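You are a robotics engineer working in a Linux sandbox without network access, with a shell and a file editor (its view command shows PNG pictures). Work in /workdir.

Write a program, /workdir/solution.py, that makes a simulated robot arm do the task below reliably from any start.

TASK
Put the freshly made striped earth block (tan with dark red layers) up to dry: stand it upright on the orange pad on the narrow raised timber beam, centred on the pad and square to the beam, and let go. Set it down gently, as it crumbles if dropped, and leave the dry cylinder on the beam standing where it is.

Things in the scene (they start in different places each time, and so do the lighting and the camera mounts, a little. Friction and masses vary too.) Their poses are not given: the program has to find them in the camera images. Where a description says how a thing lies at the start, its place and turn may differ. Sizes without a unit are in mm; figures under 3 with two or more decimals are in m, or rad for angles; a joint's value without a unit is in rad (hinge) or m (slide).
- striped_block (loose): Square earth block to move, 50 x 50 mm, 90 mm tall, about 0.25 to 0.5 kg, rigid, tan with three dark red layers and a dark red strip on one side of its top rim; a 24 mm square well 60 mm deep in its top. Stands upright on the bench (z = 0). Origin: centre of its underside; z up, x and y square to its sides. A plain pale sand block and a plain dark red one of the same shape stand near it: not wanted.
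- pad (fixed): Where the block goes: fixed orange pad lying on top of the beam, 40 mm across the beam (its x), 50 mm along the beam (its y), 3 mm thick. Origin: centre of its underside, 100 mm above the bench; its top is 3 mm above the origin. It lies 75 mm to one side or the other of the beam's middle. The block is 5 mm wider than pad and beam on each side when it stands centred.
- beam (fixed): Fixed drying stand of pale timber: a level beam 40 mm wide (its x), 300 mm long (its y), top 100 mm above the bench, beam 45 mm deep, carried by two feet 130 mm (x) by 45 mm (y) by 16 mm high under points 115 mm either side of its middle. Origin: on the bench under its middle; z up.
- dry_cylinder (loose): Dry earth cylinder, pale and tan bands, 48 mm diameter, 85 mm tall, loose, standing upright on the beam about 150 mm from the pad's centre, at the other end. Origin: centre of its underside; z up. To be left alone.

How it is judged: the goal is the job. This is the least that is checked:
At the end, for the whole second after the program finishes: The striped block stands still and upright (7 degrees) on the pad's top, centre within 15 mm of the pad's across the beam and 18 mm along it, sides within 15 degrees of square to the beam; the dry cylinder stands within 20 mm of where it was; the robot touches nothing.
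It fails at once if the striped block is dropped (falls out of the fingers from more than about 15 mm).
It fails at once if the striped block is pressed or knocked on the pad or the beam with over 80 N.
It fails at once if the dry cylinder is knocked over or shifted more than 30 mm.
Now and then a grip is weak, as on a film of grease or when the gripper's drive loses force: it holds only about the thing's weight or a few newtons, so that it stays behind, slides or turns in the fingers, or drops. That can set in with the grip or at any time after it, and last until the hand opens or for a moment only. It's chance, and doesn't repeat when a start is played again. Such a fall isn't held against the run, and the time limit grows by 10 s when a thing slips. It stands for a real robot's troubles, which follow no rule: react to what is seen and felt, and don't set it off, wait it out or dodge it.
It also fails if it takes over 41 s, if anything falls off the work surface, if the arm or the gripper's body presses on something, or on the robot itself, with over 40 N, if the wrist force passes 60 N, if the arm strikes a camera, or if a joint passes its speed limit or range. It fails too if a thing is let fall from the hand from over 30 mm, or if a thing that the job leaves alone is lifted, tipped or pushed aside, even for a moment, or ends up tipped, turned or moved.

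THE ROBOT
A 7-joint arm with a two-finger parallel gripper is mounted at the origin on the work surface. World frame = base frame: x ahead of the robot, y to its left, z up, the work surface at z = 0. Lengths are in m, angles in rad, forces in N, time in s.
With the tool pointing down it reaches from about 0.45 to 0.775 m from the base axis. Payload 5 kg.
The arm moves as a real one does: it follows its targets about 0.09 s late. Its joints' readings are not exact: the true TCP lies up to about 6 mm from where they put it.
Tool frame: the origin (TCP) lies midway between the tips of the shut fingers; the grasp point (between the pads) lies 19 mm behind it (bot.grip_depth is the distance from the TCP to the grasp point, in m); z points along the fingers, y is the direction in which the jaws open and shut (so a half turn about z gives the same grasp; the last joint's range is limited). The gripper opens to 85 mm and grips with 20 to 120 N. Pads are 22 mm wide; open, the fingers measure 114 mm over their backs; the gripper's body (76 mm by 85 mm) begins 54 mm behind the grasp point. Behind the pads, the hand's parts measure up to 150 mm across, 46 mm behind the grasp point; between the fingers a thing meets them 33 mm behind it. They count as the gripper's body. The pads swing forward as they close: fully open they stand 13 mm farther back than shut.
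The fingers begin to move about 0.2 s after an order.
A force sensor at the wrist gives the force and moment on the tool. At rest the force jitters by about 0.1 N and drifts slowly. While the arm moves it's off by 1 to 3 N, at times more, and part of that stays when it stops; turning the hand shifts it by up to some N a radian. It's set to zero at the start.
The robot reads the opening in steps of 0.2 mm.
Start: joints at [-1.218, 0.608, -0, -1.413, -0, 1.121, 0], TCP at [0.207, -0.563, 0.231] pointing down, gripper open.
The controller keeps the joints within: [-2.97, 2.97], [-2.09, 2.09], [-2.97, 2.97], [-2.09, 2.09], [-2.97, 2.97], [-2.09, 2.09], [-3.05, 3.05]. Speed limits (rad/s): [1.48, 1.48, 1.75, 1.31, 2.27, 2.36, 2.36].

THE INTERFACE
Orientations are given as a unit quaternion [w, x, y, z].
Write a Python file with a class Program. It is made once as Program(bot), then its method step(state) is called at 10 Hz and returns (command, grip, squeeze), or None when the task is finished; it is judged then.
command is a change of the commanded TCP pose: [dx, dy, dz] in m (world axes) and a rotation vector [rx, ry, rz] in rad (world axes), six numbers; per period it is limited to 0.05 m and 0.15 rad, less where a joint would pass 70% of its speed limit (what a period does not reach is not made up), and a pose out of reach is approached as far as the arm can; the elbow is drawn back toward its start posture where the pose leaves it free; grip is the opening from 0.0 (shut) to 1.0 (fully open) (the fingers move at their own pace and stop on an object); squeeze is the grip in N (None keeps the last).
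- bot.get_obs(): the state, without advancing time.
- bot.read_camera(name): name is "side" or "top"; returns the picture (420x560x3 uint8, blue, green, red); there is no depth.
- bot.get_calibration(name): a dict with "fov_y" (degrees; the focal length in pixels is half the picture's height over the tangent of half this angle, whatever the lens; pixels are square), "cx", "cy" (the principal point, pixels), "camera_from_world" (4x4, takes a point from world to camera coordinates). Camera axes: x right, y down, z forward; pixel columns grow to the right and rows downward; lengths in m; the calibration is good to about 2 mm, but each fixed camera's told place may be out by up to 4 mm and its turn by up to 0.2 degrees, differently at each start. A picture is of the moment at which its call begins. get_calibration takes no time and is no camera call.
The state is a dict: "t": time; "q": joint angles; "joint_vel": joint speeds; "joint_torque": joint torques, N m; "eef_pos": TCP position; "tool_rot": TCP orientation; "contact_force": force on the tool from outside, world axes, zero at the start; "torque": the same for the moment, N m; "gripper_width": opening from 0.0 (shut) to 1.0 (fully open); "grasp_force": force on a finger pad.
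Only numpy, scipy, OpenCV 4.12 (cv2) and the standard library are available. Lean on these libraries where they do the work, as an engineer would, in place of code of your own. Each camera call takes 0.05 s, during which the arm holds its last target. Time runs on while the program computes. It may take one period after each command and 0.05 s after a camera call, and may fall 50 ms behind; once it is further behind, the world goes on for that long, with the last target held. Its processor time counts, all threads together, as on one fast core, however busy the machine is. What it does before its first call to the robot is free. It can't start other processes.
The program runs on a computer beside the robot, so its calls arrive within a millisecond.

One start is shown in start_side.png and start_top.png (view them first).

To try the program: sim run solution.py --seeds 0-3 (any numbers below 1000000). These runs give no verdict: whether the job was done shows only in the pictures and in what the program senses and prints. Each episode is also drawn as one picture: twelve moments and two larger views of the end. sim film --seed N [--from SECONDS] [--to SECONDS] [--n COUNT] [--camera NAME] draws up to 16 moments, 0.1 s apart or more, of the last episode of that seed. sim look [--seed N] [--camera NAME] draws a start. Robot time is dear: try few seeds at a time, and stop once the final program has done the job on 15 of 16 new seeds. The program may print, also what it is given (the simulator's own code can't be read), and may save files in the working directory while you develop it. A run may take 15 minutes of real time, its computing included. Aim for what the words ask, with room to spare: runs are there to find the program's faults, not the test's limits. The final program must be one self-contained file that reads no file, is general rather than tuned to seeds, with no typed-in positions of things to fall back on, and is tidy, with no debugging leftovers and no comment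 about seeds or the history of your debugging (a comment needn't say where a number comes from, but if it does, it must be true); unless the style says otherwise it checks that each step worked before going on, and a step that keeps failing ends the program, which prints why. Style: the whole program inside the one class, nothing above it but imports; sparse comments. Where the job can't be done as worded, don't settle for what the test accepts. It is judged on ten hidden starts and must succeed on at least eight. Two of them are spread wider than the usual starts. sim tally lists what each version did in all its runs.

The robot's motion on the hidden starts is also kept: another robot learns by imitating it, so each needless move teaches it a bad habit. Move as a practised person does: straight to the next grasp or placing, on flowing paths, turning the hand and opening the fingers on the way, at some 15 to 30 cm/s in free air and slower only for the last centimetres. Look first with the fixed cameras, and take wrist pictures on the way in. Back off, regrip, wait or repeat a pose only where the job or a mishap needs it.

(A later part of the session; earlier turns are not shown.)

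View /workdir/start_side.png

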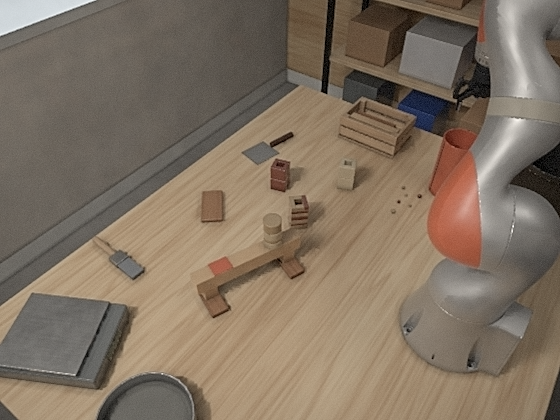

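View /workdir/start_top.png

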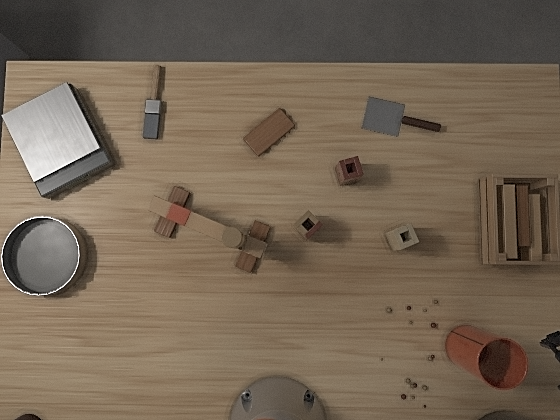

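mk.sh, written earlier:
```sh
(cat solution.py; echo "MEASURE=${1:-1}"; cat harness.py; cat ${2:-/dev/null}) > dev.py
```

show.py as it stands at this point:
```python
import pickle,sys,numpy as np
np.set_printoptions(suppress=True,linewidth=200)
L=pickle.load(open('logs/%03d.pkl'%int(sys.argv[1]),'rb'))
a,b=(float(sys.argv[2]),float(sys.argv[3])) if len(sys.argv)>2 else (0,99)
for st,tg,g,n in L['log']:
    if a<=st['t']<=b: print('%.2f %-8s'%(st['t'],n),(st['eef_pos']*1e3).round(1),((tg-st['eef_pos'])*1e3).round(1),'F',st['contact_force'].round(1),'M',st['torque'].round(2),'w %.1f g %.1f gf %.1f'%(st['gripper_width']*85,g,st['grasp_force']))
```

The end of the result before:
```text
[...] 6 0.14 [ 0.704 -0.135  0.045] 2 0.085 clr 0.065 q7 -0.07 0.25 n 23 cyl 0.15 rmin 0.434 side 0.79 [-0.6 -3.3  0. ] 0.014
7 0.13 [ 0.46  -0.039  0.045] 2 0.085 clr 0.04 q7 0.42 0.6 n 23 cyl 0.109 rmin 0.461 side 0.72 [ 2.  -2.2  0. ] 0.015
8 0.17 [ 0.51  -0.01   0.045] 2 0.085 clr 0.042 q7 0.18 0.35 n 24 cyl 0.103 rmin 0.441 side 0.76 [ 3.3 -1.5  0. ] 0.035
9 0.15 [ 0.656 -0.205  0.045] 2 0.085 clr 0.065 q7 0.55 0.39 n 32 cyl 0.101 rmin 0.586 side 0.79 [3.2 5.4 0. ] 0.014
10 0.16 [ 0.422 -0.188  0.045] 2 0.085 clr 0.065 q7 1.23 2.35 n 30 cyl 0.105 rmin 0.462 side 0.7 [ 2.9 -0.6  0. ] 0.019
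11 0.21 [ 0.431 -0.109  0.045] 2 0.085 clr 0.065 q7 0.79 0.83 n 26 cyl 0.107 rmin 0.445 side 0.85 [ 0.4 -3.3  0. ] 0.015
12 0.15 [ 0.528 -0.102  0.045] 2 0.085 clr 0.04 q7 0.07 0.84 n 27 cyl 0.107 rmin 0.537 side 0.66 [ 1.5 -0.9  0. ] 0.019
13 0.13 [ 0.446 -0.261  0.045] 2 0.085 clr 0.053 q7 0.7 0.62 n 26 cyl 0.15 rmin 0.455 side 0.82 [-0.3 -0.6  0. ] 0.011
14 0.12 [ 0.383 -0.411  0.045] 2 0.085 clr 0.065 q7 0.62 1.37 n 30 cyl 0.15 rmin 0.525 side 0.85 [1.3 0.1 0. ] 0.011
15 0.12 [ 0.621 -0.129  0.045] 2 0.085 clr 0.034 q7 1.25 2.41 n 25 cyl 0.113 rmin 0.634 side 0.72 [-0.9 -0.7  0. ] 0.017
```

```bash
cd /workdir; sh mk.sh; sim run dev.py --seeds 0-1; python3 show.py 0
```

```text
seed 0: ran (12.0 s)
  peaks (forces smoothed over 0.04 s; joint_speed as a share of its limit): {'wrist_N': 19.58, 'joint_speed': 0.58}
  printed:
      t=6.2 see 0.80 [4.2 2.6 0. ] [-0.  -0.  -0.5]
      t=7.2 see 0.77 [ 0.9 -0.7  0. ] [ 0.   0.  -0.7]
      t=8.5 see 0.87 [ 1.1 -1.   0. ] [0. 0. 0.]
    Done: the block stands 1.5 mm from the pad's centre.
      finished t=8.5
      MEASURED 0.89 world [-0.9  1. ] beam [ 1.2 -0.5] yaw 2.0
      log 1
seed 1: ran (11.85 s, 0.05 s of it while the program computed)
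  peaks (forces smoothed over 0.04 s; joint_speed as a share of its limit): {'wrist_N': 36.19, 'joint_speed': 0.4}
  printed:
      t=6.0 see 0.07 [-1.4  8.7  0. ] [ 0.  -0.   5.1]
      t=7.1 see 0.11 [-1.4  8.1  0. ] [0.  0.  3.1]
      t=8.3 see 0.42 [-0.9  8.4  0. ] [0.  0.  1.7]
    Done: the block stands 8.4 mm from the pad's centre.
      finished t=8.3
      MEASURED 0.89 world [0.2 7.6] beam [3.3 6.9] yaw 0.7
      log 0
seed 0 drawn, picture: /workdir/pics/film_18_0.png
seed 1 drawn, picture: /workdir/pics/film_18_1.png
2 run
0.00 pick     [ 207.3 -563.   231.3] [ 2.6  3.6 -0. ] F [0. 0. 0.] M [ 0.01 -0.02  0.  ] w 85.1 g 1.0 gf 0.0
0.25 pick     [ 208.1 -561.9  231.3] [ 5.8  7.9 -0. ] F [-0.3 -0.3 -0.6] M [-0.02  0.03 -0.01] w 85.1 g 1.0 gf 0.0
0.35 pick     [ 211.  -558.   231.3] [11.  14.9 -0. ] F [-0.2 -0.   0.4] M [-0.02  0.01 -0.01] w 85.1 g 1.0 gf 0.0
0.45 pick     [ 216.1 -551.   231.3] [17.1 23.2 -0. ] F [-0.8 -0.6  0.5] M [-0.05  0.01 -0.01] w 85.1 g 1.0 gf 0.0
0.55 pick     [ 224.8 -539.3  231.2] [22.9 31.3 -0.1] F [-0.1  0.3  0.7] M [-0.06  0.03  0.01] w 85.1 g 1.0 gf 0.0
0.65 pick     [ 236.9 -522.9  231.2] [27.2 37.4 -0.1] F [-0.2 -0.3 -0.8] M [-0.01  0.02 -0.  ] w 85.1 g 1.0 gf 0.0
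0.75 pick     [ 251.9 -502.7  231.2] [28.8 39.6 -0.1] F [ 0.2  0.4 -1.7] M [-0.01  0.   -0.  ] w 85.1 g 1.0 gf 0.0
0.85 pick     [ 268.2 -480.5  231.1] [28.9 39.9 -0.1] F [-0.4 -0.3 -0.3] M [-0.01  0.02 -0.01] w 85.1 g 1.0 gf 0.0
0.95 pick     [ 284.7 -458.   231.1] [28.9 39.9 -0.2] F [ 0.4  0.2 -0. ] M [ 0.   -0.01  0.01] w 85.1 g 1.0 gf 0.0
1.05 pick     [ 301.2 -435.5  231. ] [28.9 39.9 -0.1] F [-0.6 -0.2  0.8] M [-0.01 -0.02 -0.  ] w 85.1 g 1.0 gf 0.0
1.15 pick     [ 317.7 -413.   230.9] [28.9 39.9 -0.1] F [-0.8 -0.4 -1.4] M [0.   0.01 0.01] w 85.1 g 1.0 gf 0.0
1.25 pick     [ 334.2 -390.5  230.9] [28.9 39.9 -0.1] F [0.3 0.1 0.3] M [-0.01  0.    0.  ] w 85.1 g 1.0 gf 0.0
1.35 pick     [ 350.7 -368.   230.8] [28.9 39.9 -0.1] F [0.1 0.1 0.3] M [ 0.01 -0.01  0.01] w 85.1 g 1.0 gf 0.0
1.45 pick     [ 367.2 -345.5  230.7] [28.9 39.9 -0.1] F [ 1.5  1.1 -0.6] M [ 0.   -0.01  0.  ] w 85.1 g 1.0 gf 0.0
1.55 pick     [ 383.7 -323.1  230.7] [28.9 40.  -0.2] F [0.3 0.8 0.2] M [-0.01 -0.01  0.02] w 85.1 g 1.0 gf 0.0
1.65 pick     [ 400.2 -300.6  230.6] [28.9 40.  -0.1] F [-0.3  1.6 -0.4] M [ 0.02 -0.01 -0.01] w 85.1 g 1.0 gf 0.0
1.75 pick     [ 416.7 -278.1  230.5] [29.  40.  -0.1] F [-0.1  0.7 -0.5] M [-0.   -0.01  0.  ] w 85.1 g 1.0 gf 0.0
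1.85 pick     [ 433.2 -255.6  230.5] [29.  40.  -0.2] F [0.9 0.9 2. ] M [-0.   -0.01  0.01] w 85.1 g 1.0 gf 0.0
1.95 pick     [ 449.7 -233.1  230.4] [28.9 40.  -1.2] F [ 1.4  1.1 -0.5] M [-0.01 -0.    0.  ] w 85.1 g 1.0 gf 0.0
2.05 pick     [ 466.2 -210.7  230. ] [28.8 39.9 -3.9] F [0.4 0.7 0.4] M [ 0.   -0.01  0.  ] w 85.1 g 1.0 gf 0.0
2.15 pick     [ 482.6 -188.2  228.3] [28.5 39.4 -8. ] F [ 0.6  1.9 -0.1] M [-0.01 -0.01  0.01] w 85.1 g 1.0 gf 0.0
2.25 pick     [ 499.  -166.   224.6] [ 27.5  38.2 -14. ] F [ 1.8  1.2 -0.1] M [ 0.01 -0.02  0.02] w 85.1 g 1.0 gf 0.0
2.35 pick     [ 514.9 -144.3  217.8] [ 25.2  35.1 -22.8] F [0.7 1.1 1.1] M [ 0.   -0.01  0.02] w 85.1 g 1.0 gf 0.0
2.45 pick     [ 529.9 -123.9  206.6] [ 19.8  27.7 -33.6] F [0.6 0.1 1.1] M [ 0.02 -0.02  0.01] w 85.1 g 1.0 gf 0.0
2.55 pick     [ 542.4 -106.8  189.5] [ 11.   15.7 -43.4] F [1.  1.9 0.5] M [ 0.06 -0.04  0.01] w 85.1 g 1.0 gf 0.0
2.65 pick     [550.4 -95.7 166.4] [  3.2   4.9 -48.1] F [1.6 2.2 1.6] M [ 0.08 -0.06  0.01] w 85.1 g 1.0 gf 0.0
2.75 pick     [553.5 -91.4 139.5] [  0.2   0.6 -45.9] F [1.2 1.2 1.4] M [ 0.05 -0.04  0.02] w 85.1 g 1.0 gf 0.0
2.85 pick     [553.8 -90.9 112.8] [ -0.2   0.  -38.1] F [ 1.   0.6 -0.2] M [ 0.   -0.01 -0.  ] w 85.1 g 1.0 gf 0.0
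2.95 pick     [553.7 -90.9  89.8] [ -0.1  -0.  -28.5] F [-0.7  0.4 -0.5] M [-0.   -0.01  0.01] w 85.1 g 1.0 gf 0.0
3.05 pick     [553.5 -90.8  72. ] [  0.1  -0.1 -17.6] F [ 0.2  0.  -1.2] M [ 0.   -0.    0.01] w 85.1 g 1.0 gf 0.0
3.15 pick     [553.5 -90.8  60.2] [  0.1  -0.  -10.2] F [ 0.6  1.  -0.6] M [0.01 0.02 0.03] w 85.1 g 1.0 gf 0.0
3.25 pick     [553.5 -90.8  53.6] [ 0.1 -0.  -3.6] F [ 0.9  1.2 -0.9] M [-0.01 -0.    0.02] w 85.1 g 0.0 gf 0.0
3.35 pick     [553.5 -90.8  50.3] [ 0.1 -0.  -0.3] F [-0.2  0.4 -0.4] M [-0.01 -0.01  0.01] w 85.1 g 0.0 gf 0.0
3.45 pick     [553.6 -90.9  50. ] [ 0. -0.  0.] F [-0.1  1.2  0.2] M [-0.01 -0.02  0.02] w 85.1 g 0.0 gf 0.0
3.55 pick     [553.6 -90.9  50. ] [ 0. -0.  0.] F [0.4 1.1 0.3] M [-0.   -0.01  0.01] w 72.8 g 0.0 gf 0.0
3.65 pick     [553.6 -90.9  50. ] [-0.   0.1 -0. ] F [-0.1  0.5  0.4] M [-0.1   0.05  0.  ] w 58.8 g 0.0 gf 0.2
3.75 pick     [553.8 -90.9  50.2] [-0.2  0.1 -0.2] F [0.8 0.9 0.4] M [-0.05 -0.03  0.01] w 49.4 g 0.0 gf 42.2
3.85 carry    [553.8 -90.9  50.1] [-0.2  0.   3.2] F [0.7 1.  4.1] M [-0.07 -0.04  0.02] w 49.4 g 0.0 gf 42.7
3.95 carry    [553.5 -90.9  51. ] [ 0.1 -0.   9.3] F [-0.1  0.8 -3.8] M [0.01 0.03 0.02] w 49.4 g 0.0 gf 42.2
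4.05 carry    [553.4 -90.8  55.2] [ 0.2 -0.  17.8] F [ 0.1  1.2 -3.4] M [-0.01  0.02  0.01] w 49.4 g 0.0 gf 42.2
4.15 carry    [553.4 -90.8  63.6] [ 0.2 -0.  27.2] F [ 0.5  0.6 -3.4] M [0.03 0.01 0.04] w 49.4 g 0.0 gf 42.2
4.25 carry    [553.4 -90.9  77.4] [ 0.2  0.  36.3] F [ 0.1  0.  -4. ] M [ 0.01 -0.    0.02] w 49.4 g 0.0 gf 42.2
4.35 carry    [553.5 -90.9  96.4] [ 0.2  0.2 44.1] F [ 0.6  0.6 -3.1] M [-0.    0.01  0.01] w 49.4 g 0.0 gf 42.2
4.45 carry    [553.6 -90.9 120.1] [ 1.6  5.  46.6] F [ 0.1  0.5 -3. ] M [ 0.02 -0.01 -0.  ] w 49.4 g 0.0 gf 42.2
4.55 carry    [554.3 -89.3 146.4] [ 5.2 16.2 42.4] F [ 1.5  0.2 -2. ] M [-0.06  0.01  0.01] w 49.4 g 0.0 gf 42.2
4.65 carry    [556.7 -82.5 171.4] [ 9.5 29.6 33.4] F [ 1.  -1.5 -1.8] M [-0.1   0.04  0.02] w 49.4 g 0.0 gf 42.2
4.75 carry    [561.6 -68.1 191.9] [12.6 39.1 22.2] F [ 0.6 -0.4 -1.1] M [-0.1   0.    0.01] w 49.4 g 0.0 gf 42.2
4.85 carry    [568.5 -47.2 206.3] [14.  43.5 12.3] F [ 0.9  0.1 -1.3] M [-0.05  0.01  0.  ] w 49.4 g 0.0 gf 42.2
4.95 carry    [576.5 -23.1 214.7] [14.5 45.   5.3] F [-0.4 -0.4 -2.3] M [0.   0.01 0.01] w 49.4 g 0.0 gf 42.2
5.05 carry    [584.8   2.1 218.6] [14.7 45.3  1.4] F [-0.8  0.4 -2.3] M [-0.01  0.    0.02] w 49.4 g 0.0 gf 42.2
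5.15 carry    [593.2  27.6 219.8] [14.8 45.4  0.2] F [ 0.3  0.3 -2. ] M [-0.01 -0.01  0.02] w 49.4 g 0.0 gf 42.1
5.25 carry    [601.7  53.2 219.9] [14.8 45.4 -0.1] F [ 0.2  1.4 -4.2] M [ 0.01 -0.02  0.04] w 49.4 g 0.0 gf 42.1
5.35 carry    [610.2  78.8 219.9] [14.8 45.4 -1.2] F [ 0.1 -0.4 -2.6] M [-0.01 -0.02  0.03] w 49.4 g 0.0 gf 42.1
5.45 carry    [618.7 104.3 219.4] [14.6 44.9 -3.4] F [ 0.7  0.8 -3. ] M [ 0.   -0.   -0.01] w 49.4 g 0.0 gf 42.1
5.55 carry    [627.1 129.8 217.8] [13.2 40.5 -6.5] F [ 1.1  0.7 -1.8] M [-0.    0.01  0.01] w 49.4 g 0.0 gf 42.1
5.65 carry    [635.  153.7 214.7] [ 10.4  31.8 -10.1] F [ 1.1  1.9 -3.4] M [ 0.07 -0.02  0.03] w 49.4 g 0.0 gf 42.1
5.75 carry    [641.4 173.4 209.5] [  6.5  19.5 -14.2] F [ 0.8  3.2 -2.8] M [ 0.07 -0.01  0.01] w 49.4 g 0.0 gf 42.1
5.85 carry    [645.7 186.7 202.1] [  2.4   7.1 -14.1] F [ 0.4  2.2 -2.5] M [ 0.1  -0.02  0.01] w 49.4 g 0.0 gf 42.1
5.95 set_down [647.5 192.7 193.6] [  0.6   1.1 -11.6] F [-0.2  2.4 -3.5] M [ 0.09 -0.    0.01] w 49.4 g 0.0 gf 42.1
6.10 set_down [648.  193.8 186.1] [  0.1  -0.  -10.1] F [ 0.1  1.4 -1.9] M [ 0.03 -0.01  0.01] w 49.4 g 0.0 gf 42.1
6.20 set_down [648.1 193.8 180.5] [  0.1   0.  -10.5] F [-0.3  1.7 -2.3] M [ 0.01 -0.01  0.02] w 49.4 g 0.0 gf 42.1
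6.30 set_down [648.  193.8 174.5] [  0.1   0.  -10.5] F [ 0.3  1.1 -3. ] M [0.01 0.01 0.02] w 49.4 g 0.0 gf 42.1
6.40 set_down [648.  193.8 168.5] [ 0.1  0.  -8.7] F [ 0.   1.5 -2.2] M [0.01 0.01 0.03] w 49.4 g 0.0 gf 42.1
6.50 set_down [648.  193.8 163. ] [ 0.1  0.  -4.9] F [ 0.5  0.6 -3.1] M [-0.   -0.01  0.02] w 49.4 g 0.0 gf 42.1
6.60 set_down [648.  193.8 159.4] [ 0.2  0.  -2.5] F [ 0.5  1.3 -3.3] M [-0.01  0.    0.02] w 49.4 g 0.0 gf 42.1
6.70 set_down [648.  193.8 157.7] [ 0.1  0.  -2. ] F [-0.1  0.7 -2.5] M [ 0.02 -0.01  0.03] w 49.4 g 0.0 gf 42.1
6.80 set_down [648.  193.8 156.5] [ 0.1  0.  -2. ] F [ 0.2  1.3 -3.1] M [-0.01  0.    0.03] w 49.4 g 0.0 gf 42.1
6.90 set_down [648.  193.8 155.3] [ 0.1  0.  -2. ] F [ 0.2  1.2 -2.8] M [-0.01  0.    0.02] w 49.4 g 0.0 gf 42.1
7.00 set_down [648.  193.8 154.1] [ 0.1  0.  -2. ] F [ 0.5  1.2 -2.5] M [ 0.   -0.    0.04] w 49.4 g 0.0 gf 42.1
7.10 let_go   [648.2 193.9 153.6] [-0.1 -0.  -1.5] F [-6.6 -1.3 27.1] M [-0.44  1.51  0.02] w 49.4 g 1.0 gf 45.0
7.25 let_go   [648.5 193.9 153.6] [-0.4 -0.1 -1.5] F [-8.  -1.6 35.5] M [-0.51  1.86  0.  ] w 49.4 g 1.0 gf 46.0
7.35 let_go   [648.5 193.9 153.6] [-0.4 -0.1 -1.5] F [-7.9 -1.8 35.2] M [-0.5   1.85 -0.  ] w 49.4 g 1.0 gf 46.0
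7.45 let_go   [648.2 193.8 152.3] [-0.  -0.  -0.1] F [ 0.1  1.  -0.2] M [-0.02  0.02  0.01] w 62.4 g 1.0 gf 0.0
7.55 let_go   [648.1 193.8 152.1] [0.  0.  2.4] F [-0.1  1.1  0. ] M [0.   0.01 0.03] w 76.3 g 1.0 gf 0.0
7.65 let_go   [648.1 193.8 152.8] [0.1 0.  8.8] F [ 0.2  0.7 -0.3] M [ 0.01 -0.    0.01] w 84.9 g 1.0 gf 0.0
7.75 let_go   [648.  193.8 156.5] [ 0.1  0.  17.1] F [0.1 0.2 0. ] M [0.01 0.   0.  ] w 85.1 g 1.0 gf 0.0
7.85 let_go   [648.  193.8 164.8] [ 0.1  0.  25.6] F [-0.4  1.6 -0.9] M [ 0.   -0.    0.01] w 85.1 g 1.0 gf 0.0
7.95 let_go   [648.1 193.8 177.8] [ 0.1  0.  29.3] F [ 1.1  1.1 -0.2] M [0.   0.   0.03] w 85.1 g 1.0 gf 0.0
8.05 let_go   [648.2 193.8 194.2] [-0.   0.  24.8] F [-0.6  2.  -0.7] M [-0.   -0.02  0.03] w 85.1 g 1.0 gf 0.0
8.15 let_go   [648.3 193.9 209.5] [-0.1 -0.  16.7] F [0.5 0.7 0.8] M [0.01 0.   0.01] w 85.1 g 1.0 gf 0.0
8.25 let_go   [648.3 193.9 220.4] [-0.1 -0.   8.2] F [-0.5  1.2  0.5] M [-0.01  0.    0.02] w 85.1 g 1.0 gf 0.0
```

View /workdir/pics/film_18_1.png

```bash
cd /workdir; cat > fitpic.py <<'E'
import pickle,sys,cv2,numpy as np,solution
rows=[]
for k in sys.argv[1:]:
    L=pickle.load(open('logs/%03d.pkl'%int(k),'rb')); p=solution.Program(None); r=[]
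    for (t,pos,rot,(s,q,R)) in L['fits'][:4]:
        v=min((x for x in L['pics'] if x[1]=='side'),key=lambda x:abs(x[0]-t))[2]
        pr=lambda P:cv2.perspectiveTransform(np.atleast_2d(P)[None],v['matrix'])[0]
        c=pr(pos)[0].astype(int)-[35,40]
        for im in (np.exp(-v['dark'])*1.3,(v['red']+.1)*400):
            a=cv2.cvtColor(cv2.resize(np.clip(im,0,255).astype(np.uint8)[c[1]:c[1]+70,c[0]:c[0]+70],None,fx=4,fy=4,interpolation=cv2.INTER_CUBIC),cv2.COLOR_GRAY2BGR)
            for P in R.apply(p.grid([-1,1],[-1,1],[-1,1])*p.HALF)+q: cv2.circle(a,tuple(((pr(P)[0]-c+.5)*4).astype(int).tolist()),2,(0,255,0),-1)
            r.append(cv2.putText(a,'%s %.1f %.2f'%(k,t,s),(3,15),0,.5,(0,255,255)))
    r=(r+[0*r[0]]*6)[:6]; rows.append(np.hstack(r))
cv2.imwrite('z.png',np.vstack(rows))
E
python3 fitpic.py 0 1; python3 show.py 1 6.6 7.7
```

View /workdir/z.png

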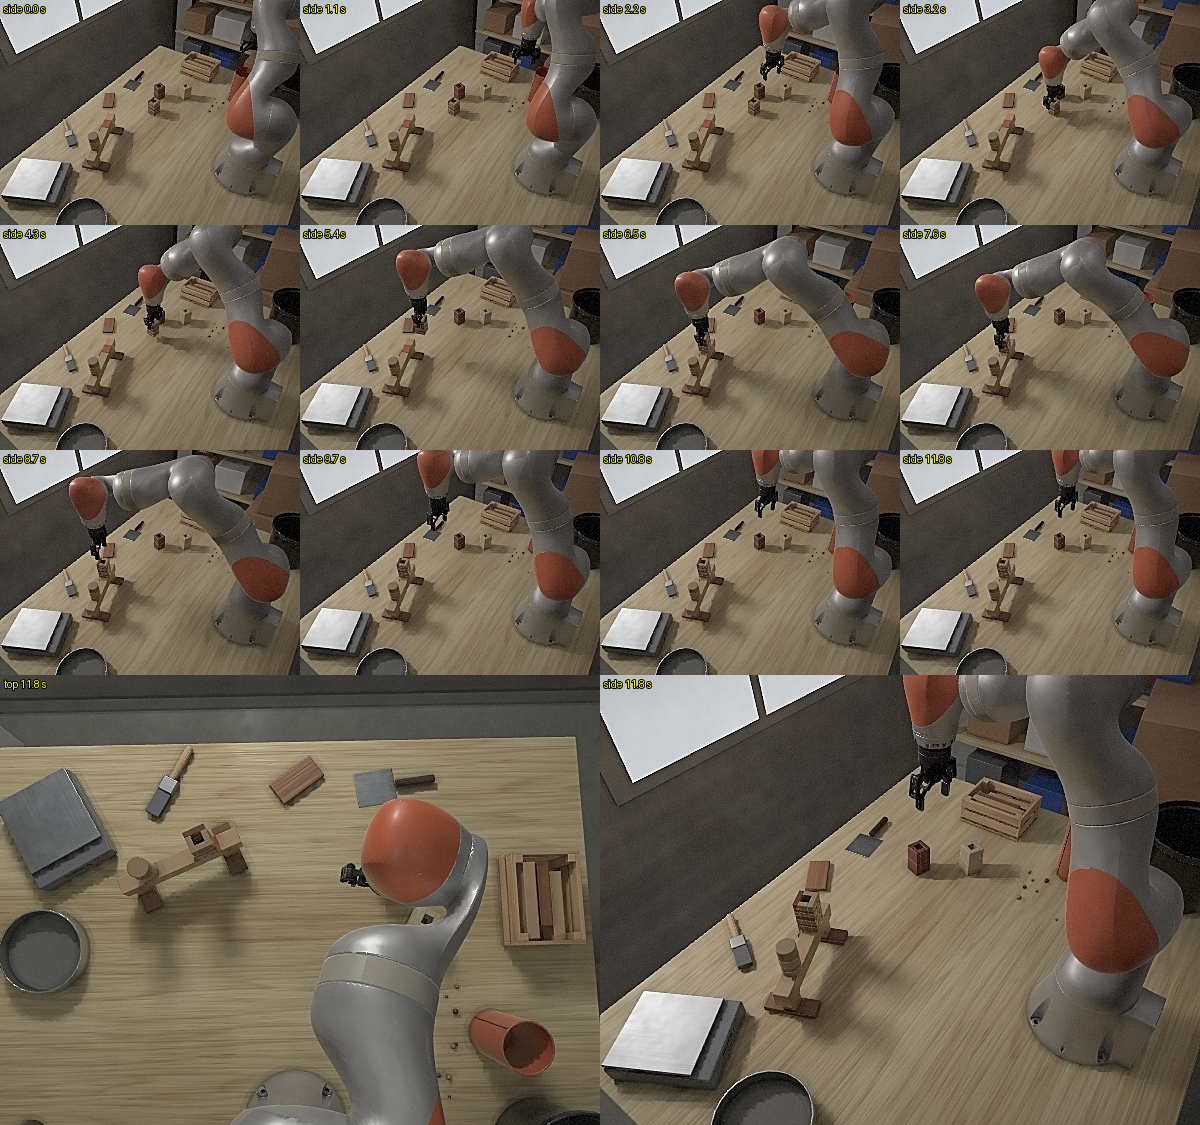

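```text
6.65 set_down [649.5 204.5 168.4] [ 0.1  0.  -8.6] F [-0.4 -0.2 -3.9] M [0.01 0.03 0.01] w 49.4 g 0.0 gf 42.0
6.75 set_down [649.4 204.5 163. ] [ 0.1  0.  -4.9] F [-0.8  0.  -3.6] M [0.02 0.07 0.03] w 49.4 g 0.0 gf 42.0
6.85 set_down [649.4 204.5 159.4] [ 0.2  0.1 -2.5] F [-0.4 -0.  -3.9] M [0.   0.06 0.01] w 49.4 g 0.0 gf 42.0
6.95 set_down [649.4 204.5 157.7] [ 0.1  0.  -2. ] F [-1.   0.1 -3.3] M [-0.    0.04  0.02] w 49.4 g 0.0 gf 42.0
7.05 set_down [649.4 204.5 156.5] [ 0.1  0.  -1.9] F [-0.8 -0.3 -3.5] M [ 0.01  0.03 -0.  ] w 49.4 g 0.0 gf 42.0
7.15 set_down [649.4 204.5 155.3] [ 0.1  0.  -1.9] F [-1.   0.1 -3.4] M [-0.    0.04  0.02] w 49.4 g 0.0 gf 42.0
7.25 let_go   [649.5 204.5 154.1] [ 0.1  0.  -0.8] F [-3.7 -1.6  8.1] M [-0.18  0.59  0.02] w 49.4 g 1.0 gf 43.2
7.40 let_go   [649.7 204.5 154.1] [-0.1 -0.  -0.8] F [-5.7 -2.2 18.7] M [-0.35  1.14  0.02] w 49.4 g 1.0 gf 44.2
7.50 let_go   [649.7 204.5 154.1] [-0.1 -0.  -0.8] F [-5.8 -2.4 18.6] M [-0.37  1.19 -0.  ] w 49.4 g 1.0 gf 44.3
7.60 let_go   [649.6 204.5 153.4] [-0.  -0.  -0.1] F [-0.6  0.  -0.3] M [-0.01  0.01  0.02] w 62.4 g 1.0 gf 0.0
7.70 let_go   [649.6 204.5 153.3] [-0.  -0.   2.4] F [-0.6  0.1 -0.1] M [0.01 0.01 0.02] w 76.1 g 1.0 gf 0.0
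```

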